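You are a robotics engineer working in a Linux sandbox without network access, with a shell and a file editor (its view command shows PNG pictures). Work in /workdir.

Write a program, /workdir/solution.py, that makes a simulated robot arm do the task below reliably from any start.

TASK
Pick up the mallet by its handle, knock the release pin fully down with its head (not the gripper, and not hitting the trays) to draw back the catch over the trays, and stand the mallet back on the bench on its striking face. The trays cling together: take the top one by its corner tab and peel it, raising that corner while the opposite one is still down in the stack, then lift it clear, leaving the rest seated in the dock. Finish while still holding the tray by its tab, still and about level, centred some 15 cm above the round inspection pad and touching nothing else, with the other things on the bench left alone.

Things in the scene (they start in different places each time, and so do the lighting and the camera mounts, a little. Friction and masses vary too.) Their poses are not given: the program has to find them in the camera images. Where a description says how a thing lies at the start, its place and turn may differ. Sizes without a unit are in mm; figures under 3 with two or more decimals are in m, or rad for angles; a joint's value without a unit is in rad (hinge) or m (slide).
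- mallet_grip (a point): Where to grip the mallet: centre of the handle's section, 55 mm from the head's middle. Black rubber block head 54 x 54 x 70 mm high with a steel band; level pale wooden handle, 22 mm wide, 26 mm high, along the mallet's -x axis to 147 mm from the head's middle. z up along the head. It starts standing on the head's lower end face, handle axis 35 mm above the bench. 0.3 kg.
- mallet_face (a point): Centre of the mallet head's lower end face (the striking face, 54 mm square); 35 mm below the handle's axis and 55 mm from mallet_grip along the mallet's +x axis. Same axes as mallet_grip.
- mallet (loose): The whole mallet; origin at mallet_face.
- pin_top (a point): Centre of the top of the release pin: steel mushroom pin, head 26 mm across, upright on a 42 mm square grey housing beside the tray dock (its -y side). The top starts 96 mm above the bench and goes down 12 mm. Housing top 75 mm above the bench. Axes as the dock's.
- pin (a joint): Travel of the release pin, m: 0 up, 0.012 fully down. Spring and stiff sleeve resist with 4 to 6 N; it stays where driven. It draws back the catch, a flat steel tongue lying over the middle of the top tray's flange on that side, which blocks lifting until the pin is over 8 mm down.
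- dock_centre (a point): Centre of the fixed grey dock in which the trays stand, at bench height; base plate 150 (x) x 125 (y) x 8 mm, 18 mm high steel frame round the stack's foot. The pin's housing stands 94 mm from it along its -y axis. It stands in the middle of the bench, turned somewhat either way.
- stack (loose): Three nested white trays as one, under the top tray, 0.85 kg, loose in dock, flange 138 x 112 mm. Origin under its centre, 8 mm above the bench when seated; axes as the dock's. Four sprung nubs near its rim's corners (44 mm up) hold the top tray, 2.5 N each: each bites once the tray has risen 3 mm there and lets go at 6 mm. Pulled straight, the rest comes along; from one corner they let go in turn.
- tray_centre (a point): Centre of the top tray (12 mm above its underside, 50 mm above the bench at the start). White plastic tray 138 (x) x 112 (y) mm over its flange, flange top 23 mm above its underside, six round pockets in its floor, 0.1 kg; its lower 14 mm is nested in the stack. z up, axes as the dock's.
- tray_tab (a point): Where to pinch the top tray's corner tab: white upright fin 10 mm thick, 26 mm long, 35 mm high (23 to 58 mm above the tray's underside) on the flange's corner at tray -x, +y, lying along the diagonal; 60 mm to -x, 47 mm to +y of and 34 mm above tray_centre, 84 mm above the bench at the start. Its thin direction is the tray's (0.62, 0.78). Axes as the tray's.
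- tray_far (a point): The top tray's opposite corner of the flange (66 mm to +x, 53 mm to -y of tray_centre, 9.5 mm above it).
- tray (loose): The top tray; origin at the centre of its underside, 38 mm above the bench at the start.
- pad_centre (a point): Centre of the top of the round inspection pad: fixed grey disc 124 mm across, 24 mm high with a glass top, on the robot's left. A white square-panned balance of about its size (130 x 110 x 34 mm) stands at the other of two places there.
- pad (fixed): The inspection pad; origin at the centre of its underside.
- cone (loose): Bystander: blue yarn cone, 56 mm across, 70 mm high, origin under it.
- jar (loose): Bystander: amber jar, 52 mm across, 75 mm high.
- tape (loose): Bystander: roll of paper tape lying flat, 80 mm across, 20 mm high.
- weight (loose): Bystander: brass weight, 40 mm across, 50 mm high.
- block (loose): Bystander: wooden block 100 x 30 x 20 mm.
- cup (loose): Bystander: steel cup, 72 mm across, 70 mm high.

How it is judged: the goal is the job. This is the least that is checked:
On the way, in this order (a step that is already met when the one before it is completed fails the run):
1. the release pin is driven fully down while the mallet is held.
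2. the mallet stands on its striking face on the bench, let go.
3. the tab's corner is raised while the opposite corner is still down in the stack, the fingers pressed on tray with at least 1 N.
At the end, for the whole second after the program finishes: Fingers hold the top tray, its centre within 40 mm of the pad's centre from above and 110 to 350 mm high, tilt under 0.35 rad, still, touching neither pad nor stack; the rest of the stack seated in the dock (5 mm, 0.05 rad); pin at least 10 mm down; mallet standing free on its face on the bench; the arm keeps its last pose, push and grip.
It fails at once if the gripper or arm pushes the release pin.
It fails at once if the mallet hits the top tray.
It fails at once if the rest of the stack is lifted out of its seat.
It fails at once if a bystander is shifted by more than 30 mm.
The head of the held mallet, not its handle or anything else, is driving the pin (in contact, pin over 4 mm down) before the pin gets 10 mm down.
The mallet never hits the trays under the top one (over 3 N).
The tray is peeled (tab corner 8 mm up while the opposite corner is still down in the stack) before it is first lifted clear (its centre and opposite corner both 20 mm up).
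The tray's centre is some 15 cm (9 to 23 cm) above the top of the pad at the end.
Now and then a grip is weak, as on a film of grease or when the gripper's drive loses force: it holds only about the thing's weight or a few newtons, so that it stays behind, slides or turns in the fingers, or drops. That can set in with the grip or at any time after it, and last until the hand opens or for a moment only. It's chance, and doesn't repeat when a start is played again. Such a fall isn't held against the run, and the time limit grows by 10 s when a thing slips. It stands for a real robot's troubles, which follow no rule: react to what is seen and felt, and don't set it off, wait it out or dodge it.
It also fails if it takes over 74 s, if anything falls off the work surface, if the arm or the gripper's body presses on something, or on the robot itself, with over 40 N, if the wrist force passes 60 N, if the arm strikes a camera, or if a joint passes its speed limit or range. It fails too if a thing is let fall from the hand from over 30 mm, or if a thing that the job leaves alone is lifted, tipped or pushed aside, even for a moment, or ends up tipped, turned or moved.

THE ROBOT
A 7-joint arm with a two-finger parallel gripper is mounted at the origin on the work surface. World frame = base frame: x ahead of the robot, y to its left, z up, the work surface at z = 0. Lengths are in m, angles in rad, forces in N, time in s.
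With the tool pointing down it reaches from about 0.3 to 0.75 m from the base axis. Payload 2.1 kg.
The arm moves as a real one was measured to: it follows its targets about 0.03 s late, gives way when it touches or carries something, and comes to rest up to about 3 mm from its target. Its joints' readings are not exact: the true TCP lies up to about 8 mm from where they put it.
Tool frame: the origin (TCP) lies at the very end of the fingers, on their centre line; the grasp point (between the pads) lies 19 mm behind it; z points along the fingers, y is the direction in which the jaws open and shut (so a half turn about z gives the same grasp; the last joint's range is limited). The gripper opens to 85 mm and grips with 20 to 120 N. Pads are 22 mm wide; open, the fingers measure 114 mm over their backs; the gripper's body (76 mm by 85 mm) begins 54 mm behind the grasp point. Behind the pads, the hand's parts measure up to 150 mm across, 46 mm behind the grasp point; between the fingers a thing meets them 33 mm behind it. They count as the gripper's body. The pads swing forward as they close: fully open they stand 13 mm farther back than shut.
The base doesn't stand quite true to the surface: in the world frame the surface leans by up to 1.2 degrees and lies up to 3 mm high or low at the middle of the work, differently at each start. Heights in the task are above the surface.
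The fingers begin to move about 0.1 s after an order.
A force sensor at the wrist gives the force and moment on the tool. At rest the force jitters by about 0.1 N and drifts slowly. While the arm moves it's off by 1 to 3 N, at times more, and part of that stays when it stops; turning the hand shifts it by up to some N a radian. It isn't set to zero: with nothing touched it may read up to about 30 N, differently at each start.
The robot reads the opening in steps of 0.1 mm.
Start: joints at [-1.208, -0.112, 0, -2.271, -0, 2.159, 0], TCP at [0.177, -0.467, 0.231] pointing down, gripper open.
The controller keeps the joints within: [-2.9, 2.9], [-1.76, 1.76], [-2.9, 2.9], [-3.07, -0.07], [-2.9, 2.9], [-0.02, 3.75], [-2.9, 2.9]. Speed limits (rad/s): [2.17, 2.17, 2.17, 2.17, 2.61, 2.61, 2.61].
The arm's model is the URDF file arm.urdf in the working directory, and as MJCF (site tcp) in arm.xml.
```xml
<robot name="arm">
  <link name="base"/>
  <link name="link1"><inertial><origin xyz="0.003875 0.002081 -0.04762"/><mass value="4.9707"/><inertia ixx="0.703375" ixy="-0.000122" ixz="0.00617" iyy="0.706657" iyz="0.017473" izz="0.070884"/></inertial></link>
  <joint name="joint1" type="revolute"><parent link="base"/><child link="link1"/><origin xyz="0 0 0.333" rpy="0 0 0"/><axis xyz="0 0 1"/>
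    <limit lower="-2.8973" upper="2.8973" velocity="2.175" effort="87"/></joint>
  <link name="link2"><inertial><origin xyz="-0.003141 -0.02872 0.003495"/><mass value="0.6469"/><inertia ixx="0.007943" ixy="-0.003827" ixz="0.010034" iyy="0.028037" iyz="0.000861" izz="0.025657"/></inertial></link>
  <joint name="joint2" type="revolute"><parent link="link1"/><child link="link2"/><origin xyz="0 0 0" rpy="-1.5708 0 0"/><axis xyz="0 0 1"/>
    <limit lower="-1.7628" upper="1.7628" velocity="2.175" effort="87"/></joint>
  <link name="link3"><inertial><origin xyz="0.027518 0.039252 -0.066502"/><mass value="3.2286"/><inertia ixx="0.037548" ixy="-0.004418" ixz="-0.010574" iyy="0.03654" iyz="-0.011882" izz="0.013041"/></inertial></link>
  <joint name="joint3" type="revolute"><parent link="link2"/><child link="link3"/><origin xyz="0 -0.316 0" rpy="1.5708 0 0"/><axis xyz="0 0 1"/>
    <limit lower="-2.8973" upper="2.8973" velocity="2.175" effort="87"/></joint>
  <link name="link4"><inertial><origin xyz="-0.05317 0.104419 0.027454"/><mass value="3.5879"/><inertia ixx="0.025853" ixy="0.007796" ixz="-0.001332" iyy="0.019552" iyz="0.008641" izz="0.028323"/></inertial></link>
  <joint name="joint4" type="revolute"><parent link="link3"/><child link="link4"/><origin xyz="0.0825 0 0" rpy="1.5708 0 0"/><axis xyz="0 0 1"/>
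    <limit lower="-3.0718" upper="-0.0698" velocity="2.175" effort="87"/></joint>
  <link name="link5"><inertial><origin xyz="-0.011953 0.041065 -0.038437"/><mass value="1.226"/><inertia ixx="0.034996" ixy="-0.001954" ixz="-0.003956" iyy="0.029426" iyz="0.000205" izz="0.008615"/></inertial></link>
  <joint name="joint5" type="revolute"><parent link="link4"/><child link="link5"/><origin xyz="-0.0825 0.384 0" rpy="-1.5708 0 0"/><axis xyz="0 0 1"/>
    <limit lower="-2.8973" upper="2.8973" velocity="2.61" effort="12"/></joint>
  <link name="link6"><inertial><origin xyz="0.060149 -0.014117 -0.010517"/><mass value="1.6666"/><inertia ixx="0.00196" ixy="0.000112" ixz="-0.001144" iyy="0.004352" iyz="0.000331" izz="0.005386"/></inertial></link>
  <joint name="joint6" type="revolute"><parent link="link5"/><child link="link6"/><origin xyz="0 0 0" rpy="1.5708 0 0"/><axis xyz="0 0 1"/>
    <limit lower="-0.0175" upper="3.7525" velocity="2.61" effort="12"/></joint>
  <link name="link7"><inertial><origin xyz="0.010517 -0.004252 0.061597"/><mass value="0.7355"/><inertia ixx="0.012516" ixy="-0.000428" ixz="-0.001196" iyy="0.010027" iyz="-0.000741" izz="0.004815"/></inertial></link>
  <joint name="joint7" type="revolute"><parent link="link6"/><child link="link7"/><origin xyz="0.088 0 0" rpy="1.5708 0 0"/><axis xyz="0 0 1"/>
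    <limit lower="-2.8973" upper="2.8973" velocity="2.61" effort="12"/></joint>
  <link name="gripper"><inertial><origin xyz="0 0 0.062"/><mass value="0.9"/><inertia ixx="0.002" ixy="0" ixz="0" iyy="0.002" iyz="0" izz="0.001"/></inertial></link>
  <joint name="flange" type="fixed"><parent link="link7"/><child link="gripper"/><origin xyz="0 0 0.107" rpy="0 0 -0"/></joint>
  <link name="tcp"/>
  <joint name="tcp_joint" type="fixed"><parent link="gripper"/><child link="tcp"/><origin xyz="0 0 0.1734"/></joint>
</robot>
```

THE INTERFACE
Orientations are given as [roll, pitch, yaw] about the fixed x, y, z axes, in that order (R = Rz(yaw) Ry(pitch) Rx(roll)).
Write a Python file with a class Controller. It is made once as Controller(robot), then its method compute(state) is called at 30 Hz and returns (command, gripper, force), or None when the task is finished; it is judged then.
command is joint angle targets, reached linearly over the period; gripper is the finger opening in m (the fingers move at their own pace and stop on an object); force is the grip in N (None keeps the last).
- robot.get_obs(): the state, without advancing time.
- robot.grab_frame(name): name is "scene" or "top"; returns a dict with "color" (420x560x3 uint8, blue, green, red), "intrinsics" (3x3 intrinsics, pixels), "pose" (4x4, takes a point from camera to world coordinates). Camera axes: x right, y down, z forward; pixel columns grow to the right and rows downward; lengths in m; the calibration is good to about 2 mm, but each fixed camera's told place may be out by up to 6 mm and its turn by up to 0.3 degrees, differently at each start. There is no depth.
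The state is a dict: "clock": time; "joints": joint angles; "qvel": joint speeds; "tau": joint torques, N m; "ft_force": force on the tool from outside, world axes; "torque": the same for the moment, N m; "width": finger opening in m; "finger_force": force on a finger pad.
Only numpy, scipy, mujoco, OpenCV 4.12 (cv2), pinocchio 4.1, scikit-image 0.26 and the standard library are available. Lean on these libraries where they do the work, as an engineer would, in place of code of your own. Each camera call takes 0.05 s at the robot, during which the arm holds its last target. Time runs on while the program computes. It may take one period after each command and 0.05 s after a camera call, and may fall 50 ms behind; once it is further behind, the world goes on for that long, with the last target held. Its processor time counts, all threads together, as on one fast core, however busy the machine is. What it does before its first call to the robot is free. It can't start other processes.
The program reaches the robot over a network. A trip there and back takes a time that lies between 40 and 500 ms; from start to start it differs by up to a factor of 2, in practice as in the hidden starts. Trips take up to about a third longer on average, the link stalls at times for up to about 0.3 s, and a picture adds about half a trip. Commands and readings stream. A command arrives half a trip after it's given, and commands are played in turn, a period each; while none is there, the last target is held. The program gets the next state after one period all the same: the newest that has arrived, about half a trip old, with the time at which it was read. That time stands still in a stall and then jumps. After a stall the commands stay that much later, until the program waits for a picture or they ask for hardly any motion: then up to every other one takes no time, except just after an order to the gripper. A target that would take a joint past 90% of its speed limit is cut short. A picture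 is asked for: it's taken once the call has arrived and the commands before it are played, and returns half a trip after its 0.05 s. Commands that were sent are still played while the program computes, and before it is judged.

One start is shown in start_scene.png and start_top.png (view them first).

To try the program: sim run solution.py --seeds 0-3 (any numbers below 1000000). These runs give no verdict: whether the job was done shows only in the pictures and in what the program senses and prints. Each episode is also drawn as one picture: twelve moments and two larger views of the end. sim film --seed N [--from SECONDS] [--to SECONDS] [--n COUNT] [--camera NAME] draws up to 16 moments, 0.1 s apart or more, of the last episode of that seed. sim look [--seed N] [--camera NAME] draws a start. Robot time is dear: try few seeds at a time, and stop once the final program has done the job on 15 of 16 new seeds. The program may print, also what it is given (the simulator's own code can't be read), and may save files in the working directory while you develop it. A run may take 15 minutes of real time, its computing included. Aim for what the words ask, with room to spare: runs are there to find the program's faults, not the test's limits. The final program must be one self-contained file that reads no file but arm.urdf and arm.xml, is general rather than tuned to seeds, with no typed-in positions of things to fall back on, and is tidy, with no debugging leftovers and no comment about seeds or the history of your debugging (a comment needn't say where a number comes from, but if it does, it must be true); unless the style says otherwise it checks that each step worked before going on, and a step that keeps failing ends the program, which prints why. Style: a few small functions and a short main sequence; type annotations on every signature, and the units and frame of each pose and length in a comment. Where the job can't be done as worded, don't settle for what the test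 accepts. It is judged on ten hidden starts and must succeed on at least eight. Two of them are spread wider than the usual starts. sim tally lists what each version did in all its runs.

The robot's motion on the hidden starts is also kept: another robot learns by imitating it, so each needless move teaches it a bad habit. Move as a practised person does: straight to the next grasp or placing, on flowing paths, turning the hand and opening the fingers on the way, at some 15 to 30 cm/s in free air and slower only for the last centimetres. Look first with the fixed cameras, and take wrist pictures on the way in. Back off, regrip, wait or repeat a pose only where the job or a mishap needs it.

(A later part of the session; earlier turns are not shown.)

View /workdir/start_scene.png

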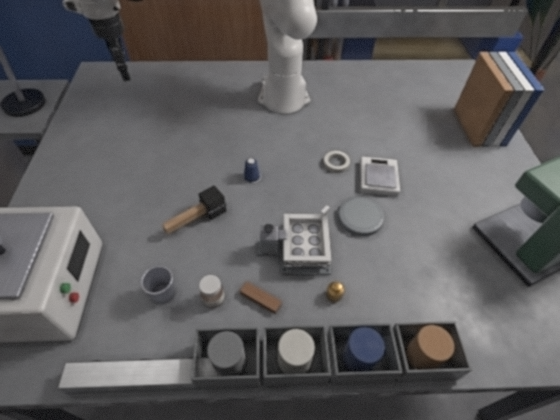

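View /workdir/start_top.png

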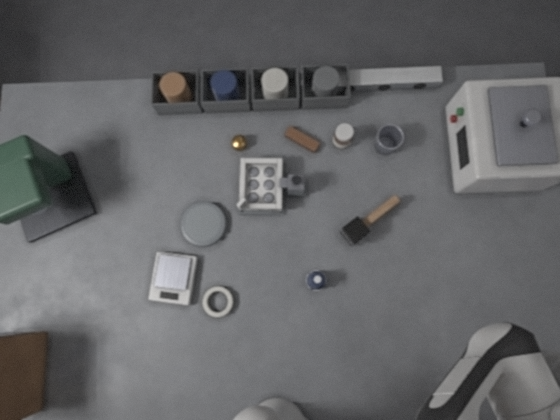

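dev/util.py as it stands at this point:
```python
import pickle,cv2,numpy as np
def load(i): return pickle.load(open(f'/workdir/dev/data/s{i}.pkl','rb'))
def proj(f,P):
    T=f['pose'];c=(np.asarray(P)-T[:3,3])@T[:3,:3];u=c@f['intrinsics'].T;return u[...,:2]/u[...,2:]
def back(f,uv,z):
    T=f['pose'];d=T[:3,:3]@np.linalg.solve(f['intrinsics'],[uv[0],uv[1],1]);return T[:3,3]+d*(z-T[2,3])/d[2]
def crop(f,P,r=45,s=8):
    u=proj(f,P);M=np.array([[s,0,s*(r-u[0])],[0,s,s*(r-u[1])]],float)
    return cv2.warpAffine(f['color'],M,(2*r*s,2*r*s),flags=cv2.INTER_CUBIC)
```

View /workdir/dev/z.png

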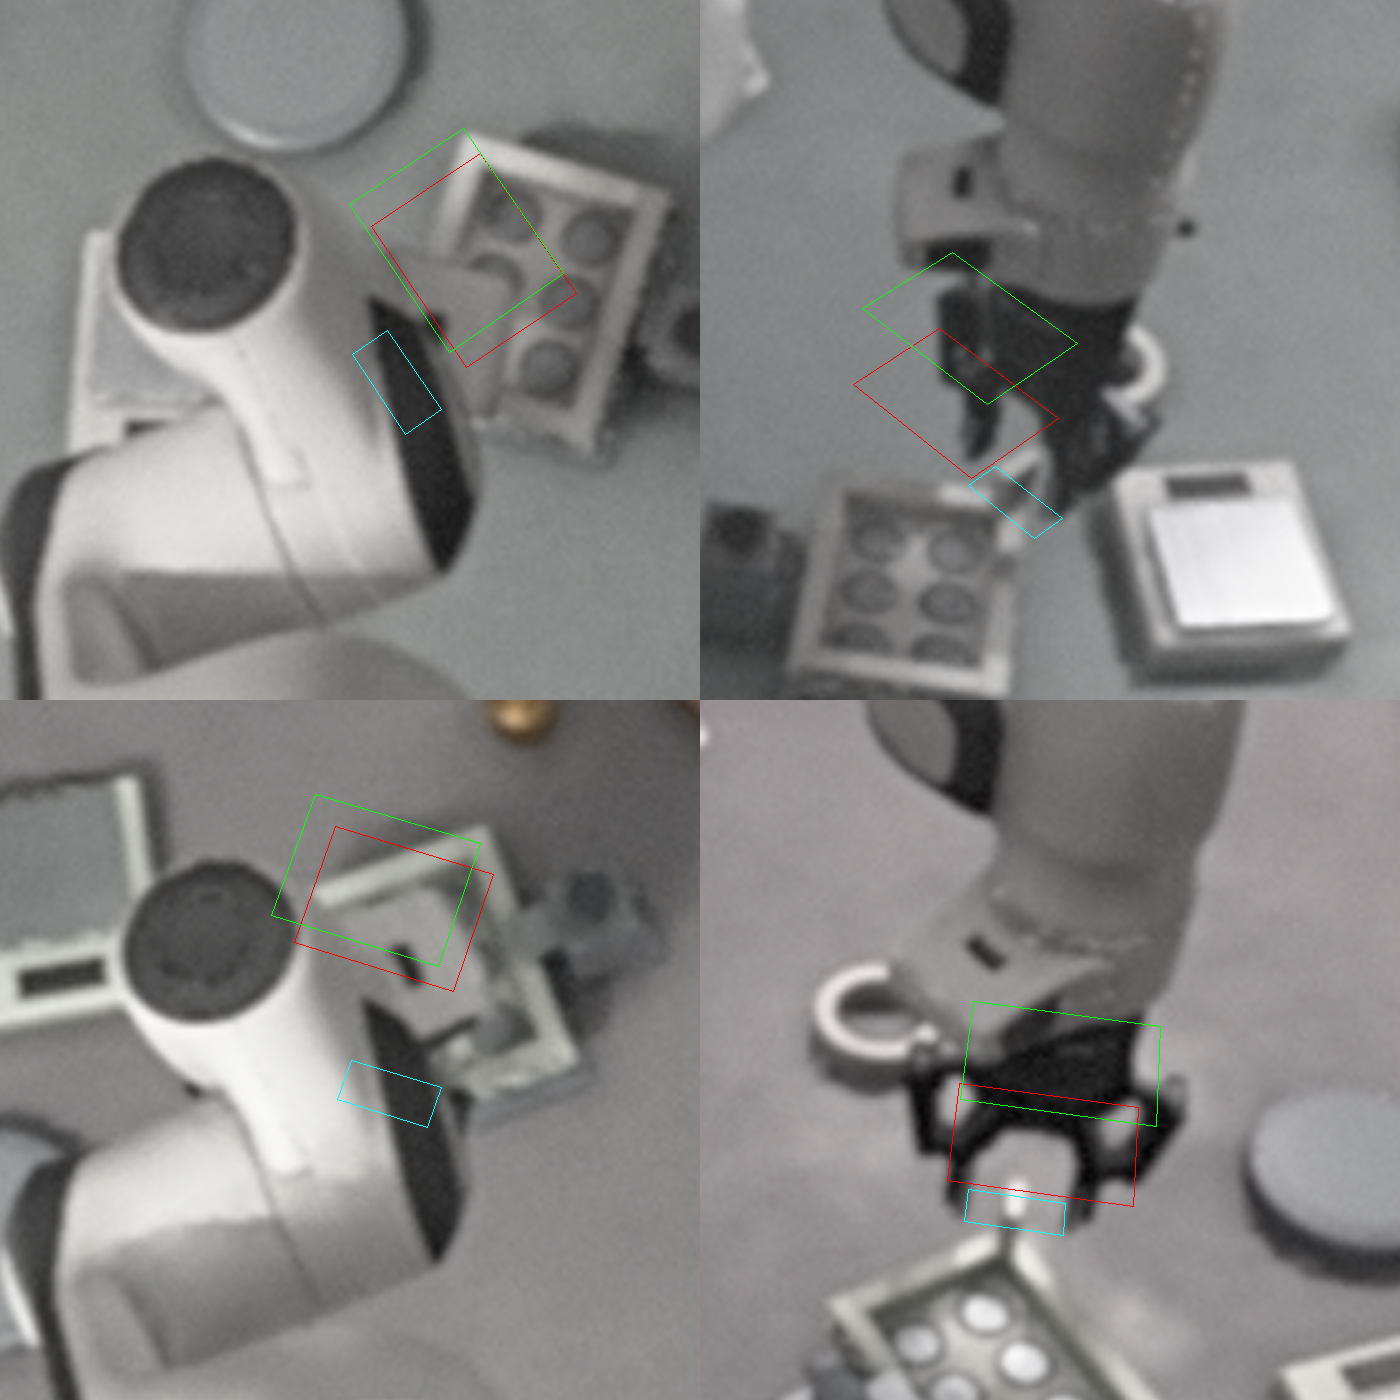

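```bash
cd /workdir; cat > solution.py <<'E'
"""Knock the release pin down with the mallet, then peel the top tray and show it over the pad.

Units are m, rad, N and s. A pose is a 4x4 matrix that takes points from a thing's own frame
to the world (robot base) frame, unless its comment says otherwise. The hand's pose is the TCP's.
"""
from __future__ import annotations

from collections import deque
from collections.abc import Callable, Generator, Sequence
from dataclasses import dataclass
from typing import Any

import cv2
import mujoco
import numpy as np
from scipy.optimize import least_squares
from scipy.spatial.transform import Rotation

cv2.setNumThreads(1)

Array = np.ndarray
Vector = Sequence[float] | Array
Steps = Generator[None, None, Any]  # yields once per control period
Outline = tuple[Array, str]  # a closed line (m, thing's frame), and the channel high inside it
Model = Callable[["View", Array], list[Outline]]

# ---- The mallet: m, in its frame (origin on the striking face) ----
HEAD_BOX = ((-0.025, -0.025, 0.002), (0.025, 0.025, 0.068))  # corners, as the silhouette looks
HANDLE_BOX = ((-0.144, -0.010, 0.024), (-0.030, 0.010, 0.047))  # likewise
MALLET_GRIP = np.array([-0.055, 0.0, 0.035])

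# ---- The tray: m, in its frame (origin on its underside) ----
FLANGE_Z, FLANGE_OUT, FLANGE_IN = 0.023, (0.069, 0.056), (0.055, 0.042)  # top; half sizes
POCKETS = [(x, y) for x in (-0.035, 0.0, 0.035) for y in (-0.021, 0.021)]
POCKET_RADIUS = 0.015
TRAY_CENTRE = np.array([0.0, 0.0, 0.012])
TAB = np.array([-0.060, 0.047, 0.046])
TAB_YAW = np.arctan2(-0.62, 0.78)  # rad, from the tab toward the opposite corner
PIN_TOP = np.array([0.0, -0.094, 0.058])  # with the tray seated and the pin up

# ---- Other sizes: m; heights are above the bench ----
TRAY_SEAT = 0.038  # height of the top tray's underside in the dock
PIN_TRAVEL = 0.012
PAD_RADIUS, PAD_HEIGHT = 0.062, 0.024
CUP, JAR = (0.036, 0.070), (0.026, 0.075)  # radius and height of the top
CONE = (0.020, 0.045)  # radius and height of its waist
SHOW_HEIGHT = 0.15  # of the tray's centre, above the pad's top

# ---- The map searched in the pictures: the bench within the arm's reach, world frame ----
MAP_CORNER = np.array([0.15, -0.65])  # m, x and y of the first cell
MAP_CELL = 0.004  # m
MAP_SIZE = (180, 325)  # cells along x and y

# ---- The robot ----
PERIOD = 1 / 30  # s
FAST, BRISK, SLOW, FEEL = 0.28, 0.18, 0.07, 0.025  # m/s
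TURN_RADIUS = 0.2  # m; a turn takes as long as a move along an arc of this radius
PAD_DEPTH = 0.019  # m, from the TCP back to the grasp point
KNUCKLE = (0.016, 0.033)  # m, tool frame: half width along x; reach along y beyond the pad's face
GRIP_FIRM, GRIP_LIGHT = 100.0, 20.0  # N
PEEL_ANGLE = 0.14  # rad
ATTEMPTS = 4

UP = np.array([0.0, 0.0, 1.0])
ON_BENCH, ANY_WAY = np.eye(6)[[0, 1, 5]], np.eye(6)  # rows: shift and turn (world) open to a fit


class Mishap(Exception):
    """A step went wrong, and may be tried again."""


class Failure(Exception):
    """The job cannot go on."""


# ======================================== Geometry ========================================
def make_pose(position: Vector = (0, 0, 0), rotvec: Vector = (0, 0, 0)) -> Array:
    """Pose from a position (m) and a rotation vector (rad), both in the parent frame."""
    pose = np.eye(4)
    pose[:3, :3], pose[:3, 3] = cv2.Rodrigues(np.asarray(rotvec, float))[0], position
    return pose


def apply(pose: Array, points: Vector) -> Array:
    """Points (m) taken from the pose's own frame to its parent frame."""
    return np.asarray(points) @ pose[:3, :3].T + pose[:3, 3]


def shifted(pose: Array, offset: Vector) -> Array:
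    """The pose moved by an offset (m, world)."""
    return make_pose(offset) @ pose


def at_height(pose: Array, height: float) -> Array:
    """The pose moved straight up or down to a height (m, world)."""
    return shifted(pose, (height - pose[2, 3]) * UP)


def turned(pose: Array, rotvec: Vector, pivot: Array) -> Array:
    """The pose turned by a rotation vector (rad, world) about a pivot (m, world)."""
    return make_pose(pivot, rotvec) @ make_pose(-pivot) @ pose


def difference(start: Array, end: Array) -> tuple[Array, Array]:
    """Offset (m) and rotation vector (rad), world, that take one pose to another."""
    return (end - start)[:3, 3], Rotation.from_matrix(end[:3, :3] @ start[:3, :3].T).as_rotvec()


def distance(one: Array, other: Array) -> float:
    """Distance (m) between two poses, seen from above."""
    return float(np.linalg.norm((one - other)[:2, 3]))


def yaw_of(pose: Array) -> float:
    """Heading of the pose's x axis (rad, world)."""
    return float(np.arctan2(pose[1, 0], pose[0, 0]))


def tilt_of(pose: Array) -> float:
    """Angle (rad) between the pose's z axis and the world's."""
    return float(np.arccos(np.clip(pose[2, 2], -1, 1)))


def polygon(corners: Array) -> Array:
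    """Points about every 5 mm along the sides through some corners (m, same frame)."""
    sides = zip(corners, np.roll(corners, -1, axis=0))
    return np.vstack([np.linspace(a, b, 2 + int(np.linalg.norm(b - a) / 0.005), endpoint=False)
                      for a, b in sides])


def rectangle(half: Vector, height: float) -> Array:
    """Points (m) round a level rectangle centred on its frame's z axis."""
    return polygon(np.array([(a * half[0], b * half[1], height)
                             for a, b in ((1, 1), (-1, 1), (-1, -1), (1, -1))]))


# ========================================= Vision =========================================
class View:
    """One calibrated picture, split into the channels in which things stand out."""

    def __init__(self, frame: dict[str, Array], correction: Vector = (0, 0, 0)) -> None:
        """`correction` (m, world) is added to the camera's told place."""
        colour = frame["color"].astype(np.float32)
        colour /= np.median(colour[::4, ::4], axis=(0, 1))  # the bench becomes 1, 1, 1
        light = colour @ np.full(3, 1 / 3, np.float32) - 1
        self.channels = {"light": light, "dark": -light, "warm": colour[..., 2] - colour[..., 0]}
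        self.matrix = frame["intrinsics"] @ np.linalg.inv(shifted(frame["pose"], correction))[:3]

    def project(self, points: Array) -> Array:
        """Pixels of points (m, world)."""
        rays = points @ self.matrix[:, :3].T + self.matrix[:, 3]
        return rays[..., :2] / rays[..., 2:]

    def sample(self, channel: str, pixels: Array) -> Array:
        """A channel's values at a grid of pixels."""
        return cv2.remap(self.channels[channel], pixels.astype(np.float32), None,
                         cv2.INTER_CUBIC, borderMode=cv2.BORDER_REPLICATE)

    def plan(self, channel: str, height: float) -> Array:
        """A channel redrawn as the map of the level plane at a height (m, world)."""
        cells = np.array([[MAP_CELL, 0, MAP_CORNER[0]], [0, MAP_CELL, MAP_CORNER[1]],
                          [0, 0, height], [0, 0, 1]])
        return cv2.warpPerspective(self.channels[channel], self.matrix @ cells, MAP_SIZE,
                                   flags=cv2.INTER_LINEAR | cv2.WARP_INVERSE_MAP)


def mallet_model(view: View, pose: Array) -> list[Outline]:
    """The silhouettes of the mallet's head and handle."""
    outlines = []
    for box, channel in ((HEAD_BOX, "dark"), (HANDLE_BOX, "warm")):
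        corners = np.stack(np.meshgrid(*np.transpose(box)), axis=-1).reshape(-1, 3)
        pixels = view.project(apply(pose, corners)).astype(np.float32)
        hull = cv2.convexHull(pixels, returnPoints=False).ravel()
        outlines.append((polygon(corners[hull]), channel))
    return outlines


def tab_model(view: View, pose: Array) -> list[Outline]:
    """The top of the tray's tab."""
    return [(apply(make_pose(TAB, TAB_YAW * UP), rectangle((0.013, 0.005), 0.012)), "light")]


def tray_model(view: View, pose: Array) -> list[Outline]:
    """Both edges of the tray's flange, and its tab."""
    return [(rectangle(FLANGE_OUT, FLANGE_Z), "light"), (rectangle(FLANGE_IN, FLANGE_Z), "dark"),
            *tab_model(view, pose)]


def find_edges(view: View, pose: Array, outline: Outline, reach: float) -> tuple[Array, ...]:
    """Look up to `reach` pixels across an outline for the edge that it stands for.

    Returns its points (m, thing's frame), outward normals, edge pixels and weights (0 to 1).
    """
    points, channel = outline
    pixels = view.project(apply(pose, points))
    along = np.roll(pixels, -1, axis=0) - np.roll(pixels, 1, axis=0)
    normals = along[:, ::-1] * (1, -1) / (np.linalg.norm(along, axis=1, keepdims=True) + 1e-9)
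    normals *= np.sign(cv2.contourArea(pixels.astype(np.float32), oriented=True))
    steps = np.arange(-reach - 1, reach + 1.1, 0.25)
    profiles = view.sample(channel, pixels[:, None] + steps[:, None] * normals[:, None])
    drops = profiles[:, :-8] - profiles[:, 8:]
    found = pixels + steps[4 + drops.argmax(axis=1), None] * normals
    return points, normals, found, np.clip(drops.max(axis=1) / 0.2, 0, 1)


def agreement(model: Model, views: list[View], pose: Array) -> float:
    """The share (0 to 1) of the model's outlines that lies on edges in the pictures."""
    hits = []
    for view in views:
        for outline in model(view, pose):
            points, _, found, weights = find_edges(view, pose, outline, 2)
            misses = np.linalg.norm(view.project(apply(pose, points)) - found, axis=1)
            hits.append(weights * (misses < 1.1))
    return float(np.concatenate(hits).mean())


def fit(model: Model, views: list[View], pose: Array, motions: Array = ON_BENCH,
        reaches: Vector = (6, 4, 2.5, 1.5)) -> Array:
    """The pose, changed by the given motions until the model lies on the pictures' edges."""
    def moved(amounts: Array) -> Array:
        motion = amounts @ motions
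        return shifted(turned(pose, 10 * motion[3:], pose[:3, 3]), motion[:3])

    def misses(amounts: Array) -> Array:
        trial = moved(amounts)
        return np.concatenate([weights * ((view.project(apply(trial, points)) - found) * normals)
                               .sum(axis=1) for view, (points, normals, found, weights) in edges])

    for reach in reaches:
        edges = [(view, find_edges(view, pose, outline, reach))
                 for view in views for outline in model(view, pose)]
        pose = moved(least_squares(misses, np.zeros(len(motions)), loss="soft_l1",
                                   f_scale=reach / 4, x_scale=0.01, max_nfev=3).x)
    return pose


def best_fit(model: Model, views: list[View], guesses: list[Array],
             motions: Array = ON_BENCH) -> tuple[float, Array]:
    """Agreement and pose of the best of the fits from several guessed poses."""
    poses = [fit(model, views, guess, motions) for guess in guesses]
    return max(((agreement(model, views, pose), pose) for pose in poses), key=lambda pair: pair[0])


def stencil(radius: float, yaw: float = 0.0) -> tuple[Array, Array]:
    """x and y (m, in a frame turned by yaw) of the map cells within a radius (m) of its origin."""
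    count = round(radius / MAP_CELL)
    y, x = MAP_CELL * np.mgrid[-count:count + 1, -count:count + 1]
    return np.cos(yaw) * x + np.sin(yaw) * y, np.cos(yaw) * y - np.sin(yaw) * x


def peaks(scores: Array, count: int) -> list[tuple[float, Array]]:
    """A map's highest separate peaks, each as its score and its x, y (m, world)."""
    found, scores = [], scores.copy()
    for _ in range(count):
        _, score, _, cell = cv2.minMaxLoc(scores)
        found.append((score, MAP_CORNER + MAP_CELL * np.array(cell)))
        cv2.circle(scores, cell, 10, 0, -1)
    return found


def blobs(plan: Array, radius: float) -> Array:
    """Map of how far a disc of a radius (m) stands out from what is round it."""
    reach = np.hypot(*stencil(2.3 * radius))
    inside, around = reach < radius, reach > 2 * radius
    return cv2.filter2D(plan, -1, inside / inside.sum() - around / around.sum())


def rings(views: list[View], radius: float, height: float, plain: bool = False) -> Array:
    """Map of how fully each place is ringed by edges, at a radius and a height (m, world).

    With `plain`, edges inside the ring count against it.
    """
    x, y = stencil(radius + 0.008)
    ring, face = np.exp(-((np.hypot(x, y) - radius) / 0.004) ** 2), np.hypot(x, y) < 0.75 * radius
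    ring = ring / ring.sum() * np.exp(2j * np.arctan2(y, x))
    scores = []
    for view in views:
        plan = view.plan("light", height)
        slope = cv2.Sobel(plan, -1, 1, 0) + 1j * cv2.Sobel(plan, -1, 0, 1)
        edge = slope ** 2 / (np.abs(slope) ** 2 + 0.15 ** 2)  # direction doubled, size capped
        score = cv2.filter2D(edge.real, -1, ring.real) + cv2.filter2D(edge.imag, -1, ring.imag)
        if plain:
            score -= 0.5 * cv2.filter2D(np.abs(edge), -1, face / face.sum())
        scores.append(cv2.dilate(score, np.ones((3, 3))))
    return cv2.GaussianBlur(np.min(scores, axis=0), (0, 0), 1.0)


def spot_mallet(view: View) -> Array:
    """Rough pose of the mallet: a black blob with a wood-coloured bar leading from it."""
    yaws = np.radians(np.arange(0, 360, 3))
    bar = [(-along, across, 0.04) for across in (0, -0.03, 0.03)
           for along in np.linspace(0.05, 0.135, 10)]  # m, mallet frame: the handle, then beside it
    bars = np.array([apply(make_pose(rotvec=yaw * UP), bar) for yaw in yaws])
    candidates = []
    for darkness, centre in peaks(blobs(np.clip(view.plan("dark", 0.04), 0, 0.7), 0.026), 15):
        warmth = np.clip(view.sample("warm", view.project(bars + (*centre, 0))), 0, 0.5)
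        wood = warmth[:, :10].mean(axis=1) - warmth[:, 10:].mean(axis=1)
        pose = make_pose((*centre, 0), yaws[wood.argmax()] * UP)
        candidates.append((darkness * wood.max(), pose))
    return max(candidates, key=lambda pair: pair[0])[1]


def spot_trays(view: View, height: float, count: int) -> list[Array]:
    """Rough poses, to a half turn, of things like a tray with its underside at a height (m)."""
    plan = np.clip(view.plan("light", height + FLANGE_Z), -0.2, 0.8)
    yaws, scores = np.radians(np.arange(-90, 90, 7.5)), []
    for yaw in yaws:
        x, y = stencil(0.088, yaw)
        outer, inner = ((abs(x) < a) & (abs(y) < b) for a, b in (FLANGE_OUT, FLANGE_IN))
        pockets = np.any([np.hypot(x - a, y - b) < POCKET_RADIUS for a, b in POCKETS], axis=0)
        template = (outer - 0.5 * inner - 0.3 * pockets).astype(np.float32)
        scores.append(np.pad(cv2.matchTemplate(plan, template, cv2.TM_CCOEFF_NORMED), len(x) // 2))
    best_yaws, poses = yaws[np.argmax(scores, axis=0)], []
    for _, centre in peaks(np.max(scores, axis=0), count):
        column, row = np.rint((centre - MAP_CORNER) / MAP_CELL).astype(int)
        poses.append(make_pose((*centre, height), best_yaws[row, column] * UP))
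    return poses


def find_mallet(views: list[View]) -> Array | None:
    """Pose of the mallet standing on the bench: the mean over the pictures that show it so."""
    roughs = [spot_mallet(view) for view in views]
    fits = [best_fit(mallet_model, [view], roughs) for view in views]
    poses = [pose for share, pose in fits if share > 0.5]
    if not poses:
        return None
    offset, rotvec = difference(poses[0], poses[-1])
    return shifted(turned(poses[0], rotvec / 2, poses[0][:3, 3]), offset / 2)


def find_loose_tray(views: list[View]) -> Array | None:
    """Pose of the top tray lying right way up, anywhere; the tab tells it from the stack."""
    guesses = [guess for view in views for guess in spot_trays(view, PAD_HEIGHT, 3)]
    poses = [fit(tray_model, views, guess, ANY_WAY, (8, 6, 4, 3, 2, 1.5)) for guess in guesses]
    poses = [pose @ make_pose(rotvec=turn * UP) for pose in poses for turn in (0, np.pi)
             if agreement(tray_model, views, pose) > 0.5]
    if not poses:
        return None
    pose = max(poses, key=lambda pose: agreement(tab_model, views, pose))
    return fit(tray_model, views, pose, ANY_WAY, (2, 1.5))


def find_tall_things(views: list[View], mallet: Array) -> Array:
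    """Rows of x, y and radius (m, world) for the cup, the jar and the cone."""
    found = [(*centre, radius) for radius, height in (CUP, JAR)
             for score, centre in peaks(rings(views, radius - 0.001, height), 8)
             if score > 0.45 and np.linalg.norm(centre - mallet[:2, 3]) > 0.04]
    blue = blobs(np.clip(-views[0].plan("warm", CONE[1]), 0, None), CONE[0])
    found += [(*centre, CONE[0]) for score, centre in peaks(blue, 3) if score > 0.1]
    return np.reshape(found, (-1, 3))


class Bench:
    """The cameras, and where they show things to be at the start."""

    def __init__(self, robot: Any) -> None:
        self.robot = robot
        frames = {name: robot.grab_frame(name) for name in ("top", "scene")}
        views = [View(frame) for frame in frames.values()]
        rough = spot_trays(views[0], TRAY_SEAT, 1)
        shares, trays = zip(*(best_fit(tray_model, [view], rough) for view in views))
        if min(shares) < 0.45:
            raise Failure("the trays are not to be seen")
        self.tray = shifted(trays[0], (trays[1] - trays[0])[:3, 3] / 2)  # pose, seated in the dock
        # m, world: what brings each camera into agreement with the other at the dock
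        self.corrections = {name: (self.tray - tray)[:3, 3] for name, tray in zip(frames, trays)}
        views = [View(frame, self.corrections[name]) for name, frame in frames.items()]
        self.mallet = find_mallet(views)  # pose
        if self.mallet is None:
            raise Failure("the mallet is not to be seen")
        score, centre = peaks(rings(views, PAD_RADIUS, PAD_HEIGHT, plain=True), 1)[0]
        if score < 0.25:
            raise Failure("the inspection pad is not to be seen")
        self.pad = np.array([*centre, PAD_HEIGHT])  # m, world: centre of its top
        self.tall_things = find_tall_things(views, self.mallet)

    def look(self, *names: str) -> list[View]:
        """Fresh pictures from the named cameras."""
        return [View(self.robot.grab_frame(name), self.corrections[name]) for name in names]


# ========================================= Motion =========================================
class Arm:
    """Turns hand poses into joint commands, rounded off over time so that moves flow together."""

    def __init__(self, robot: Any) -> None:
        self.model = mujoco.MjModel.from_xml_path("arm.xml")
        self.data = mujoco.MjData(self.model)
        self.state = robot.get_obs()
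        self.fresh = True  # whether the state is newer than the one before
        self.window = np.hanning(15)[1:-1] / np.hanning(15).sum()
        self.trail = deque([self.state["joints"]] * len(self.window), len(self.window))
        self.aside = self.forward(self.state["joints"])  # hand pose, out of the cameras' way
        self.target = self.aside  # hand pose last asked for
        self.opening, self.grip = self.state["width"], GRIP_LIGHT  # m and N, as ordered
        self.least_width = self.least_squeeze = -np.inf  # m and N; under these a grip has slipped

    def forward(self, joints: Array) -> Array:
        """The hand's pose at some joint angles (rad)."""
        self.data.qpos[:] = joints
        mujoco.mj_kinematics(self.model, self.data)
        pose = make_pose(self.data.site("tcp").xpos)
        pose[:3, :3] = self.data.site("tcp").xmat.reshape(3, 3)
        return pose

    def inverse(self, pose: Array, joints: Array) -> Array:
        """Joint angles (rad) for a hand pose, near the given ones and keeping the elbow up."""
        jacobian = np.zeros((6, 7))
        low, high = self.model.jnt_range.T
        for _ in range(2):
            error = np.concatenate(difference(self.forward(joints), pose))
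            mujoco.mj_comPos(self.model, self.data)
            mujoco.mj_jacSite(self.model, self.data, jacobian[:3], jacobian[3:], 0)
            elbow = -0.03 * joints[2] * np.eye(7)[2]
            step = elbow + jacobian.T @ np.linalg.solve(jacobian @ jacobian.T + 4e-4 * np.eye(6),
                                                        error - jacobian @ elbow)
            joints = np.clip(joints + np.clip(step, -0.03, 0.03), low + 0.05, high - 0.05)
        return joints

    def command(self) -> Array:
        """The joint angles (rad) to send now."""
        return self.window @ np.array(self.trail)

    def hand(self) -> Array:
        """The hand's pose as last measured."""
        return self.forward(self.state["joints"])

    def force(self) -> Array:
        """The wrist's reading (N, world), offset included."""
        return self.state["ft_force"]

    def slipped(self) -> bool:
        """Whether the fingers have shut past what they held."""
        return self.state["width"] < self.least_width

    def tick(self) -> Steps:
        """Head for the target for one period, and watch the grip."""
        self.trail.append(self.inverse(self.target, self.trail[-1]))
        yield
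        if self.slipped():
            raise Mishap("it slid out of the fingers")
        if self.state["finger_force"] < self.least_squeeze:
            raise Mishap("the grip went weak")

    def wait(self, seconds: float, until: Callable[[], bool] = bool) -> Steps:
        """Keep the target for some time, or until a test passes; returns whether it did."""
        for _ in range(round(seconds / PERIOD)):
            if until():
                break
            yield from self.tick()
        return until()

    def settle(self) -> Steps:
        """Let the commands run out to the target."""
        yield from self.wait((len(self.window) - 2) * PERIOD)

    def halt(self) -> None:
        """Stop at once, without running out."""
        self.trail.extend([self.command()] * len(self.window))
        self.target = self.forward(self.trail[-1])

    def move(self, goal: Array, speed: float, until: Callable[[], bool] | None = None) -> Steps:
        """Run the target straight to a hand pose at a speed (m/s); returns whether `until` halted it."""
        start = self.target
        offset, rotvec = difference(start, goal)
        length = max(np.linalg.norm(offset), TURN_RADIUS * np.linalg.norm(rotvec))
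        count = max(1, round(length / speed / PERIOD))
        for share in np.arange(1, count + 1) / count:
            while until and not self.fresh:
                yield from self.tick()
            if until and until():
                self.halt()
                return True
            self.target = shifted(turned(start, share * rotvec, start[:3, 3]), share * offset)
            yield from self.tick()
        return False

    def cross_to(self, goal: Array, height: float) -> Steps:
        """Go to a hand pose; if it is some way off, first rise to a height (m, world)."""
        if distance(self.target, goal) > 0.02 and self.target[2, 3] < height:
            yield from self.move(at_height(self.target, height), BRISK)
        yield from self.move(goal, FAST)

    def pushed(self, newtons: float, direction: Array = UP,
               zero: Array | None = None) -> Callable[[], bool]:
        """A test for a force along a direction (world), over `zero` or the present reading."""
        zero = self.force() if zero is None else zero
        return lambda: bool((self.force() - zero) @ direction > newtons)

    def clamp(self, thickness: float) -> Steps:
        """Grip a thing of a thickness (m) firmly, and from then on watch that grip."""
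        self.opening, self.grip = 0.0, GRIP_FIRM
        firm = yield from self.wait(1.2, lambda: self.state["finger_force"] > 0.6 * GRIP_FIRM)
        self.least_width, self.least_squeeze = 0.55 * thickness, 0.4 * GRIP_FIRM
        if not firm or self.slipped() or self.state["width"] > thickness + 0.008:
            raise Mishap("the fingers did not close firmly on it")

    def release(self, opening: float) -> Steps:
        """Open the fingers to a width (m), giving them time to get going."""
        self.least_width = self.least_squeeze = -np.inf
        self.opening = opening
        yield from self.wait(0.25)


# ========================================= Skills =========================================
@dataclass
class Thing:
    """What the skills need to know of a thing that is picked up."""

    name: str
    model: Model
    thickness: float  # m, between the pads
    opening: float  # m, of the fingers round it
    heel: Vector  # m, its frame: the point that touches first when it sags in the fingers
    sag_axis: Vector  # its frame: the axis about which it sags


MALLET = Thing("mallet", mallet_model, 0.022, 0.048, (0.027, 0.0, 0.0), (0.0, 1.0, 0.0))
TRAY = Thing("tray", tray_model, 0.010, 0.040, (0.060, -0.047, 0.006), (0.62, 0.78, 0.0))


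def grasp_pose(arm: Arm, frame: Array) -> Array:
    """Hand pose with its grasp point on a frame's origin, from above, jaws along its y axis."""
    def wrist_turn(pose: Array) -> float:
        bearing = make_pose(rotvec=np.arctan2(pose[1, 3], pose[0, 3]) * UP)
        twist = abs(yaw_of(np.linalg.inv(bearing) @ pose))
        return np.linalg.norm(difference(arm.target, pose)[1]) + np.pi * (twist > 2.2)

    return min((frame @ make_pose(-PAD_DEPTH * UP, np.pi * axis) for axis in np.eye(3)[:2]),
               key=wrist_turn)


def mallet_grasp(arm: Arm, bench: Bench, mallet: Array) -> Array:
    """Hand pose on the handle: further along it, and higher, if the knuckles need the room."""
    things = bench.tall_things
    centres = apply(np.linalg.inv(mallet), things * (1, 1, 0))[:, :2]  # m, mallet frame
    half_hand = (KNUCKLE[0], MALLET.opening / 2 + KNUCKLE[1])  # m, along and across the handle

    def room(slide: float) -> float:
        gaps = np.abs(centres - (MALLET_GRIP[0] - slide, 0)) - half_hand
        return np.min(np.linalg.norm(np.maximum(gaps, 0), axis=1) - things[:, 2], initial=0.02)

    slide = max(np.arange(0, 0.06, 0.005), key=lambda slide: room(slide) - 0.15 * slide)
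    rise = np.interp(room(slide), (0.008, 0.018), (0.013, 0.004))
    return grasp_pose(arm, mallet @ make_pose(MALLET_GRIP + (-slide, 0, rise)))


def reach(arm: Arm, thing: Thing, grasp: Array, drop: float) -> Steps:
    """Bring the open fingers round a thing, coming down on the grasp pose from `drop` (m) away."""
    back = -grasp[:3, 2]
    arm.opening = thing.opening
    offset, rotvec = difference(arm.target, grasp)
    if np.linalg.norm(offset) < 0.02 and np.linalg.norm(rotvec) < 0.3:
        yield from arm.move(grasp, SLOW)
        return (yield from arm.settle())
    yield from arm.cross_to(shifted(grasp, drop * back), 0.11)
    bumped = arm.pushed(9, back)
    for _ in range(2):
        if not ((yield from arm.move(shifted(grasp, 0.02 * back), BRISK, bumped))
                or (yield from arm.move(grasp, SLOW, bumped))
                or (yield from arm.wait(0.45, bumped))):
            return
        short = (arm.hand() - grasp)[:3, 3] @ back  # m
        if short < 0.01:
            yield from arm.move(shifted(grasp, (short + 0.006) * back), SLOW)
            return (yield from arm.settle())
        yield from arm.move(shifted(grasp, (short + 0.02) * back), BRISK)
        arm.opening += 0.025
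        yield from arm.wait(0.6)
    raise Failure(f"something keeps the fingers from getting round the {thing.name}")


def see_in_hand(arm: Arm, bench: Bench, thing: Thing, held: Array) -> Array | None:
    """Where a picture shows a thing that was `held` (its pose in the tool frame), if it does."""
    views, hand = bench.look("scene"), arm.target
    expected = hand @ held
    axis, pads = expected[:3, :3] @ thing.sag_axis, apply(hand, -PAD_DEPTH * UP)
    sideways = views[0].matrix[0, :3] - views[0].matrix[2, :3] * views[0].project(pads)[0]
    motions = np.zeros((3, 6))  # the camera cannot tell depth, so: across its view, up, and sag
    motions[0, :2], motions[1, 2], motions[2, 3:] = sideways[:2] / np.hypot(*sideways[:2]), 1, axis
    share, pose = best_fit(thing.model, views, [expected], motions)
    if share < 0.55:
        sags = (-0.3, -0.15, 0, 0.15, 0.3, 0.45, 0.6, 0.75, 0.9, 1.1, 1.3)
        guesses = [turned(expected, sag * axis, pads) for sag in sags]
        share, pose = best_fit(thing.model, views, guesses, motions)
    return pose if share > 0.33 else None


def lay_down(arm: Arm, thing: Thing, pose: Array, rest: Array) -> Steps:
    """Set a held thing, now at `pose`, down at the pose `rest`, and let go.

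    One that sags is landed on its heel and swung level between loosened fingers.
    """
    sag = difference(rest, pose)[1]  # rad, world
    pads = apply(np.linalg.inv(pose) @ arm.target, -PAD_DEPTH * UP)  # m, thing's frame
    start, heel = arm.target, apply(rest, thing.heel)
    arc = [shifted(start, apply(turned(rest, share * sag, heel), pads) - apply(pose, pads))
           for share in np.linspace(1, 0, 6)]
    if distance(start, arc[0]) > 0.02:
        yield from arm.cross_to(shifted(arc[0], 0.11 * UP), arc[0][2, 3] + 0.135)
    yield from arm.move(at_height(arc[0], min(arm.target[2, 3], arc[0][2, 3] + 0.015)), BRISK)
    if np.linalg.norm(sag) > 0.15:
        arm.least_squeeze, arm.grip = -np.inf, GRIP_LIGHT
        jammed = arm.pushed(15)
        for hand in arc:
            if (yield from arm.move(hand, SLOW, jammed)):
                break
        yield from arm.settle()
    else:
        yield from arm.move(shifted(arc[-1], 0.003 * UP), SLOW)
        zero = arm.force()
        yield from arm.move(shifted(arc[-1], -0.015 * UP), FEEL, arm.pushed(4.5, zero=zero))
    yield from arm.release(thing.opening)


def rescue(arm: Arm, bench: Bench, thing: Thing, held: Array, start: Array, rest: Array) -> Steps:
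    """After a mishap, get the hand free of a thing picked up at the pose `start`.

    One that is still in the fingers goes back if it has hardly left, and to `rest` otherwise.
    """
    arm.least_squeeze, least_width = -np.inf, arm.least_width
    arm.least_width = -np.inf
    grasp = start @ np.linalg.inv(held)
    if arm.state["width"] > least_width and np.linalg.norm((arm.hand() - grasp)[:3, 3]) < 0.025:
        arm.halt()
        yield from arm.move(grasp, SLOW, arm.pushed(15))
    yield from arm.settle()
    aloft = np.linalg.norm((arm.target - grasp)[:3, 3]) > 0.025
    if aloft and arm.state["width"] > least_width:
        arm.least_width = least_width
        pose = see_in_hand(arm, bench, thing, held)
        try:
            yield from lay_down(arm, thing, arm.target @ held if pose is None else pose, rest)
        except Mishap as mishap:
            print(f"Setting the {thing.name} down: {mishap}.")
    if arm.opening == 0:
        yield from arm.release(thing.opening)
    yield from arm.wait(0.3)


def find_again(arm: Arm, bench: Bench, thing: Thing, last: Array,
               search: Callable[[list[View]], Array | None]) -> Steps:
    """The pose of a thing just let go: near where it was last, or wherever a search finds it."""
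    views = bench.look("scene")
    share, pose = best_fit(thing.model, views, [last])
    if share > 0.45 and distance(pose, last) < 0.02:
        return pose
    yield from arm.move(at_height(arm.target, max(arm.target[2, 3], 0.2)), BRISK)
    for clear_view in (False, True):
        if clear_view:
            yield from arm.move(arm.aside, FAST)
        yield from arm.settle()
        pose = search(bench.look("top", "scene"))
        if pose is not None:
            return pose
    raise Failure(f"the {thing.name} does not lie the right way up anywhere in sight")


def knock_pin(arm: Arm, bench: Bench, held: Array) -> Steps:
    """Carry the mallet (`held`: its pose in the tool frame) over the pin, and drive the pin home."""
    pin = apply(bench.tray, PIN_TOP)  # m, world
    touch = shifted(arm.target, pin - (arm.target @ held)[:3, 3])  # hand pose, face on the pin
    yield from arm.cross_to(shifted(touch, 0.042 * UP), arm.target[2, 3] + 0.11)
    yield from arm.settle()
    seen = see_in_hand(arm, bench, MALLET, held)
    if seen is None or tilt_of(seen) > 0.17 or distance(seen, arm.target @ held) > 0.02:
        raise Mishap("it has shifted in the fingers")
    yield from arm.tick()
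    zero = arm.force()
    yield from arm.move(shifted(touch, (0.003 - PIN_TRAVEL) * UP), BRISK)
    pushes = deque([0.0], 3)  # N; the blow itself is brief, the pin's end stop lasts

    def home() -> bool:
        pushes.append((arm.force() - zero)[2])
        return min(pushes) > 9 or pushes[-1] > 25

    driven = yield from arm.move(shifted(touch, -(PIN_TRAVEL + 0.025) * UP), FEEL, home)
    depth = (touch - arm.hand())[2, 3]  # m
    yield from arm.move(shifted(touch, 0.02 * UP), BRISK)
    if not driven or depth < -0.005:
        raise Mishap("the pin's end stop was not felt")


def pinch_tab(arm: Arm) -> Steps:
    """Close on the tab gently, and move the hand over by as much as one finger meets it early."""
    yield from arm.wait(0.1)
    start, zero, jaw = arm.target, arm.force(), arm.target[:3, 1]
    arm.grip, early = GRIP_LIGHT, 0.0  # m, along the jaws
    while arm.state["width"] > TRAY.thickness + 0.002:
        arm.opening = max(arm.opening - 0.035 * PERIOD, 0.001)
        push = (arm.force() - zero) @ jaw
        if not early and abs(push) > 1.0:
            early = np.sign(push) * (arm.state["width"] - TRAY.thickness + 0.002) / 2
        closing = np.clip(abs(early) - (arm.opening - TRAY.thickness) / 2, 0, abs(early))
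        arm.target = shifted(start, np.sign(early) * closing * jaw)
        yield from arm.tick()
        if arm.opening == 0.001:
            break
    arm.target = shifted(start, early * jaw)
    yield from arm.clamp(TRAY.thickness)


def peel(arm: Arm, tray: Array) -> Steps:
    """Swing the tab's corner up about the opposite one, then draw that one out of the stack."""
    start, stuck = arm.target, arm.pushed(9, -UP)
    axis, heel = tray[:3, :3] @ TRAY.sag_axis, apply(tray, TRAY.heel)
    path = [turned(start, share * PEEL_ANGLE * axis, heel) for share in (0.5, 1)]
    for hand in (*path, shifted(path[-1], 0.012 * UP)):
        if (yield from arm.move(hand, FEEL, stuck)):
            yield from arm.move(start, SLOW)
            raise Mishap("it is held fast in the stack")


def show_tray(arm: Arm, bench: Bench, held: Array) -> Steps:
    """Bring the tray (`held`: its pose in the tool frame) level over the pad, and check it there."""
    yaw = yaw_of(arm.target @ held)
    goal = make_pose(bench.pad + SHOW_HEIGHT * UP - TRAY_CENTRE, (yaw - np.clip(yaw, -0.7, 0.7)) * UP)
    arm.least_squeeze = -np.inf  # the pad is also the place to put a slipping tray down
    yield from arm.move(shifted(arm.target, 0.07 * UP), BRISK)
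    for _ in range(2):
        yield from arm.move(goal @ np.linalg.inv(held), FAST)
        yield from arm.settle()
        seen = see_in_hand(arm, bench, TRAY, held)
        yield from arm.tick()
        if seen is None or tilt_of(seen) > 0.6 or arm.state["finger_force"] < 0.4 * GRIP_FIRM:
            break
        if tilt_of(seen) < 0.15 and distance(seen, goal) < 0.022:
            return
        held = np.linalg.inv(arm.target) @ seen
    raise Mishap("it does not stay level in the fingers")


# ======================================== The job ========================================
def release_catch(arm: Arm, bench: Bench) -> Steps:
    """Pick up the mallet, knock the pin down, and stand the mallet where it stood."""
    mallet, pin_down = bench.mallet, False
    for _ in range(ATTEMPTS):
        yield from reach(arm, MALLET, mallet_grasp(arm, bench, mallet), 0.10)
        held = np.linalg.inv(arm.target) @ mallet  # pose in the tool frame
        try:
            yield from arm.clamp(MALLET.thickness)
            yield from knock_pin(arm, bench, held)
            pin_down = True
            yield from lay_down(arm, MALLET, arm.target @ held, mallet)
        except Mishap as mishap:
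            print(f"Mallet: {mishap}.")
            yield from rescue(arm, bench, MALLET, held, mallet, mallet)
        mallet = yield from find_again(arm, bench, MALLET, mallet, find_mallet)
        if pin_down:
            return
    raise Failure("the pin could not be knocked down")


def take_tray(arm: Arm, bench: Bench) -> Steps:
    """Pinch the tab, peel the tray off the stack, and hold it over the pad."""
    tray = bench.tray
    for _ in range(ATTEMPTS):
        yield from reach(arm, TRAY, grasp_pose(arm, tray @ make_pose(TAB + 0.007 * UP, TAB_YAW * UP)), 0.065)
        held = np.linalg.inv(arm.target) @ tray  # pose in the tool frame
        try:
            yield from pinch_tab(arm)
            held = np.linalg.inv(arm.target) @ tray
            if distance(tray, bench.tray) < 0.02:
                yield from peel(arm, tray)
            return (yield from show_tray(arm, bench, held))
        except Mishap as mishap:
            print(f"Tray: {mishap}.")
            rest = make_pose(bench.pad, yaw_of(arm.target @ held) * UP) @ make_pose(0.4 * TAB * (1, 1, 0))
            yield from rescue(arm, bench, TRAY, held, tray, rest)
        tray = yield from find_again(arm, bench, TRAY, tray, find_loose_tray)
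    raise Failure("the tray could not be brought over the pad")


def job(arm: Arm, robot: Any) -> Steps:
    """The main sequence."""
    bench = Bench(robot)
    yield from release_catch(arm, bench)
    yield from take_tray(arm, bench)
    print("Done: the tray is held level over the pad.")


class Controller:
    """Plays the job, one control period per call."""

    def __init__(self, robot: Any) -> None:
        self.arm = Arm(robot)
        self.steps = job(self.arm, robot)

    def compute(self, state: dict[str, Any]) -> tuple[Array, float, float] | None:
        """Joint targets (rad), finger opening (m) and grip (N), or None once it is over."""
        arm = self.arm
        arm.fresh, arm.state = state["clock"] > arm.state["clock"], state
        try:
            next(self.steps)
        except StopIteration:
            return None
        except Failure as failure:
            print(f"Stopped: {failure}.")
            return None
        return arm.command(), arm.opening, arm.grip
E
cd dev; cat > wrap.py <<'E'

# ---- development logging ----
import pickle as _p, time as _t
INJECT = None
_C = Controller
_see, _bf = see_in_hand, best_fit
def see_in_hand(arm, bench, thing, held):
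    p = _see(arm, bench, thing, held)
    if p is None: print('  see', thing.name, None)
    else:
        o, r = difference(arm.target @ held, p); print('  see', thing.name, '%.1f' % arm.state['clock'], (o*1e3).round(1), r.round(3), 'share %.2f' % _last[0])
    return p
_last=[0]
def best_fit(*a, **k):
    r = _bf(*a, **k); _last[0] = r[0]; return r
_fa = find_again
def find_again(arm, bench, thing, last, search):
    p = yield from _fa(arm, bench, thing, last, search)
    o, r = difference(last, p); print('  again', thing.name, '%.1f' % arm.state['clock'], (o*1e3).round(1), r.round(3), 'share %.2f' % _last[0]); return p
class _R:
    def __init__(s, r): s.r = r; s.fr = []
    def get_obs(s): return s.r.get_obs()
    def grab_frame(s, n):
        f = s.r.grab_frame(n); s.fr.append(dict(f, name=n, t=s.r.get_obs()['clock'], hand=s.arm.target)); return f
class Controller(_C):
    def __init__(s, robot):
        s.r = _R(robot); super().__init__(s.r); s.r.arm = s.arm; s.log = []; s.inj = INJECT() if INJECT else None
    def compute(s, st):
        out = super().compute(st); a = s.arm
        if out is None:
            s.r.grab_frame('top'); s.r.grab_frame('scene')
            n = '/workdir/dev/data/log_%d.pkl' % (_t.time_ns()//1000 % 10**9); print(n); _p.dump((s.log, s.r.fr), open(n, 'wb')); return None
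        g = s.steps; names = []
        while g is not None: names.append(g.gi_code.co_name); g = g.gi_yieldfrom
        tag = [n for n in names if n not in ('tick', 'wait', 'move', 'cross_to')][-1]
        if s.inj: out = s.inj(names, st, a, out)
        s.log.append(dict(st, tag=tag, cmd=a.forward(out[0]), tcp=a.hand(), w=out[1]))
        return out
E
cat > p4.py <<'E'
import sys;sys.path.insert(0,'..')
from solution import *
from util import load
import time,os
os.chdir('..')
class R:
    def __init__(s,d): s.d=d
    def grab_frame(s,n): return s.d[n+'0']
    def get_obs(s): return s.d['s']
for i in range(24):
    r=R(load(i));t0=time.process_time();b=Bench(r);t1=time.process_time();V=b.look('top','scene');a=Arm(r)
    g=mallet_grasp(a,b,b.mallet);t2=time.process_time();lt=find_loose_tray(V);t3=time.process_time()
    F=[best_fit(mallet_model,[v],[spot_mallet(v)]) for v in V]
    print(i,'%.2f %.2f'%(t1-t0,t3-t2),b.mallet[:2,3].round(3),np.round([f[0] for f in F],2),((F[1][1]-F[0][1])[:2,3]*1e3).round(),'grip',(apply(np.linalg.inv(b.mallet),g[:3,3])*1e3).round(),'%.2f'%yaw_of(g),len(b.tall_things),b.pad[:2].round(3),np.round([p[0] for p in peaks(rings(V,PAD_RADIUS,PAD_HEIGHT,True),2)],2),'loose',(difference(b.tray,lt)[0]*1e3).round(),difference(b.tray,lt)[1].round(2),np.round([agreement(tab_model,V,lt@make_pose(rotvec=t*UP)) for t in (0,np.pi)],2))
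E
python p4.py
```

```text
0 1.14 0.68 [ 0.59  -0.317] [0.75 0.7 ] [-0.  1.] grip [-90.   0.  20.] -1.19 4 [0.478 0.382] [0.53 0.22] loose [-0.  0.  0.] [ 0.01  0.01 -0.  ] [0.89 0.23]
1 0.48 0.57 [ 0.429 -0.189] [0.74 0.67] [ 2. -1.] grip [-55.   0.  20.] -1.80 3 [0.658 0.242] [0.37 0.2 ] loose [-0.  1.  0.] [0.03 0.02 0.  ] [0.93 0.2 ]
2 0.59 0.45 [ 0.408 -0.158] [0.77 0.83] [3. 3.] grip [-55.   0.  20.] -1.50 3 [0.482 0.33 ] [0.55 0.26] loose [ 1.  0. -0.] [ 0.01 -0.03 -0.  ] [0.89 0.19]
3 0.41 0.40 [ 0.546 -0.327] [0.72 0.75] [8. 4.] grip [-55.  -0.  20.] -1.74 4 [0.534 0.358] [0.67 0.23] loose [0. 0. 0.] [ 0.02 -0.01 -0.  ] [0.91 0.11]
4 0.42 0.45 [ 0.649 -0.151] [0.8  0.67] [ 2. -1.] grip [-55.   0.  29.] -1.19 4 [0.442 0.326] [0.59 0.29] loose [-1.  0.  0.] [0.01 0.02 0.01] [1.   0.28]
5 0.42 0.53 [ 0.547 -0.316] [0.75 0.71] [10. -2.] grip [-55.   0.  20.] -1.51 4 [0.63  0.226] [0.46 0.14] loose [-0.  0.  0.] [0.02 0.01 0.  ] [0.91 0.22]
6 0.42 0.64 [ 0.402 -0.155] [0.77 0.73] [-4.  1.] grip [-55.   0.  20.] -1.13 3 [0.506 0.366] [0.62 0.19] loose [-0. -0.  1.] [-0.01  0.02  0.  ] [0.95 0.21]
7 0.56 0.73 [ 0.548 -0.318] [0.77 0.74] [-2.  1.] grip [-55.  -0.  20.] -1.52 4 [0.582 0.342] [0.48 0.19] loose [-0.  0.  0.] [0.   0.01 0.  ] [0.89 0.09]
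8 0.58 0.73 [ 0.484 -0.253] [0.85 0.87] [ 3. -1.] grip [-55.  -0.  20.] -1.37 4 [0.426 0.314] [0.55 0.22] loose [0. 0. 0.] [ 0.02 -0.   -0.  ] [0.95 0.22]
9 0.55 0.73 [ 0.483 -0.311] [0.85 0.73] [-2.  2.] grip [-55.   0.  20.] -1.97 4 [0.41  0.366] [0.5  0.29] loose [ 0. -0.  0.] [-0.01  0.   -0.01] [0.91 0.22]
10 0.73 0.83 [ 0.56  -0.278] [0.82 0.72] [ 2. -1.] grip [-55.   0.  20.] -1.30 4 [0.366 0.302] [0.49 0.33] loose [-0.  0.  0.] [0.02 0.01 0.  ] [0.91 0.18]
11 0.65 0.77 [ 0.507 -0.226] [0.79 0.79] [0. 0.] grip [-55.   0.  20.] -1.69 4 [0.642 0.334] [0.6  0.29] loose [ 1. -0.  0.] [-0.01 -0.02 -0.  ] [0.9  0.18]
12 0.50 0.72 [ 0.568 -0.12 ] [0.63 0.77] [-1.  2.] grip [-55.   0.  20.] -1.16 4 [0.594 0.246] [0.58 0.29] loose [-0.  0.  0.] [ 0.01  0.01 -0.  ] [0.93 0.29]
13 0.54 0.79 [ 0.375 -0.323] [0.81 0.8 ] [-4.  0.] grip [-55.   0.  20.] -1.73 5 [0.438 0.41 ] [0.51 0.32] loose [ 0. -0.  0.] [-0.01 -0.   -0.  ] [0.71 0.16]
14 0.53 0.73 [ 0.556 -0.222] [0.7  0.68] [-2.  2.] grip [-55.  -0.  20.] -0.97 4 [0.546 0.278] [0.57 0.33] loose [0. 0. 0.] [ 0.   -0.01 -0.  ] [0.89 0.27]
15 0.80 0.65 [ 0.428 -0.152] [0.68 0.71] [3. 3.] grip [-55.  -0.  20.] -1.20 4 [0.418 0.43 ] [0.6  0.29] loose [0. 0. 0.] [ 0.02 -0.01 -0.  ] [0.9  0.22]
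16 0.68 0.73 [ 0.444 -0.332] [0.83 0.84] [-2.  3.] grip [-55.   0.  20.] -1.29 4 [0.582 0.318] [0.56 0.33] loose [-0. -0.  0.] [-0.01  0.    0.  ] [0.86 0.14]
17 0.59 0.73 [ 0.412 -0.271] [0.54 0.72] [4. 2.] grip [-55.   0.  20.] -1.18 4 [0.542 0.298] [0.54 0.26] loose [0. 0. 0.] [0.02 0.   0.  ] [0.93 0.31]
18 0.46 0.68 [ 0.451 -0.287] [0.71 0.8 ] [1. 1.] grip [-55.   0.  20.] -1.67 3 [0.438 0.294] [0.62 0.2 ] loose [0. 0. 0.] [ 0.   -0.02 -0.01] [1.   0.24]
19 0.62 0.69 [ 0.578 -0.34 ] [0.84 0.75] [ 2. -2.] grip [-55.   0.  20.] -1.85 4 [0.45  0.358] [0.55 0.31] loose [0. 0. 0.] [ 0.01 -0.   -0.  ] [0.93 0.15]
20 0.52 0.67 [ 0.64 -0.31] [0.7  0.76] [-8.  1.] grip [-65.   0.  20.] -1.97 4 [0.57  0.158] [0.56 0.32] loose [ 0. -0.  0.] [-0.02 -0.01 -0.  ] [0.95 0.3 ]
21 0.48 0.65 [ 0.515 -0.346] [0.72 0.75] [-1. -0.] grip [-55.  -0.  20.] -1.88 3 [0.646 0.266] [0.53 0.22] loose [-0. -0.  1.] [-0.01  0.02  0.  ] [0.91 0.12]
22 0.52 0.66 [ 0.514 -0.333] [0.68 0.81] [-2.  3.] grip [-55.   0.  20.] -1.70 4 [0.438 0.418] [0.76 0.31] loose [-0.  0.  0.] [ 0.01  0.01 -0.  ] [0.92 0.15]
23 0.51 0.84 [ 0.578 -0.281] [0.77 0.79] [-2.  2.] grip [-55.   0.  20.] -1.82 4 [0.562 0.314] [0.61 0.25] loose [ 0. -0.  0.] [-0.02 -0.01 -0.  ] [0.93 0.21]
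```

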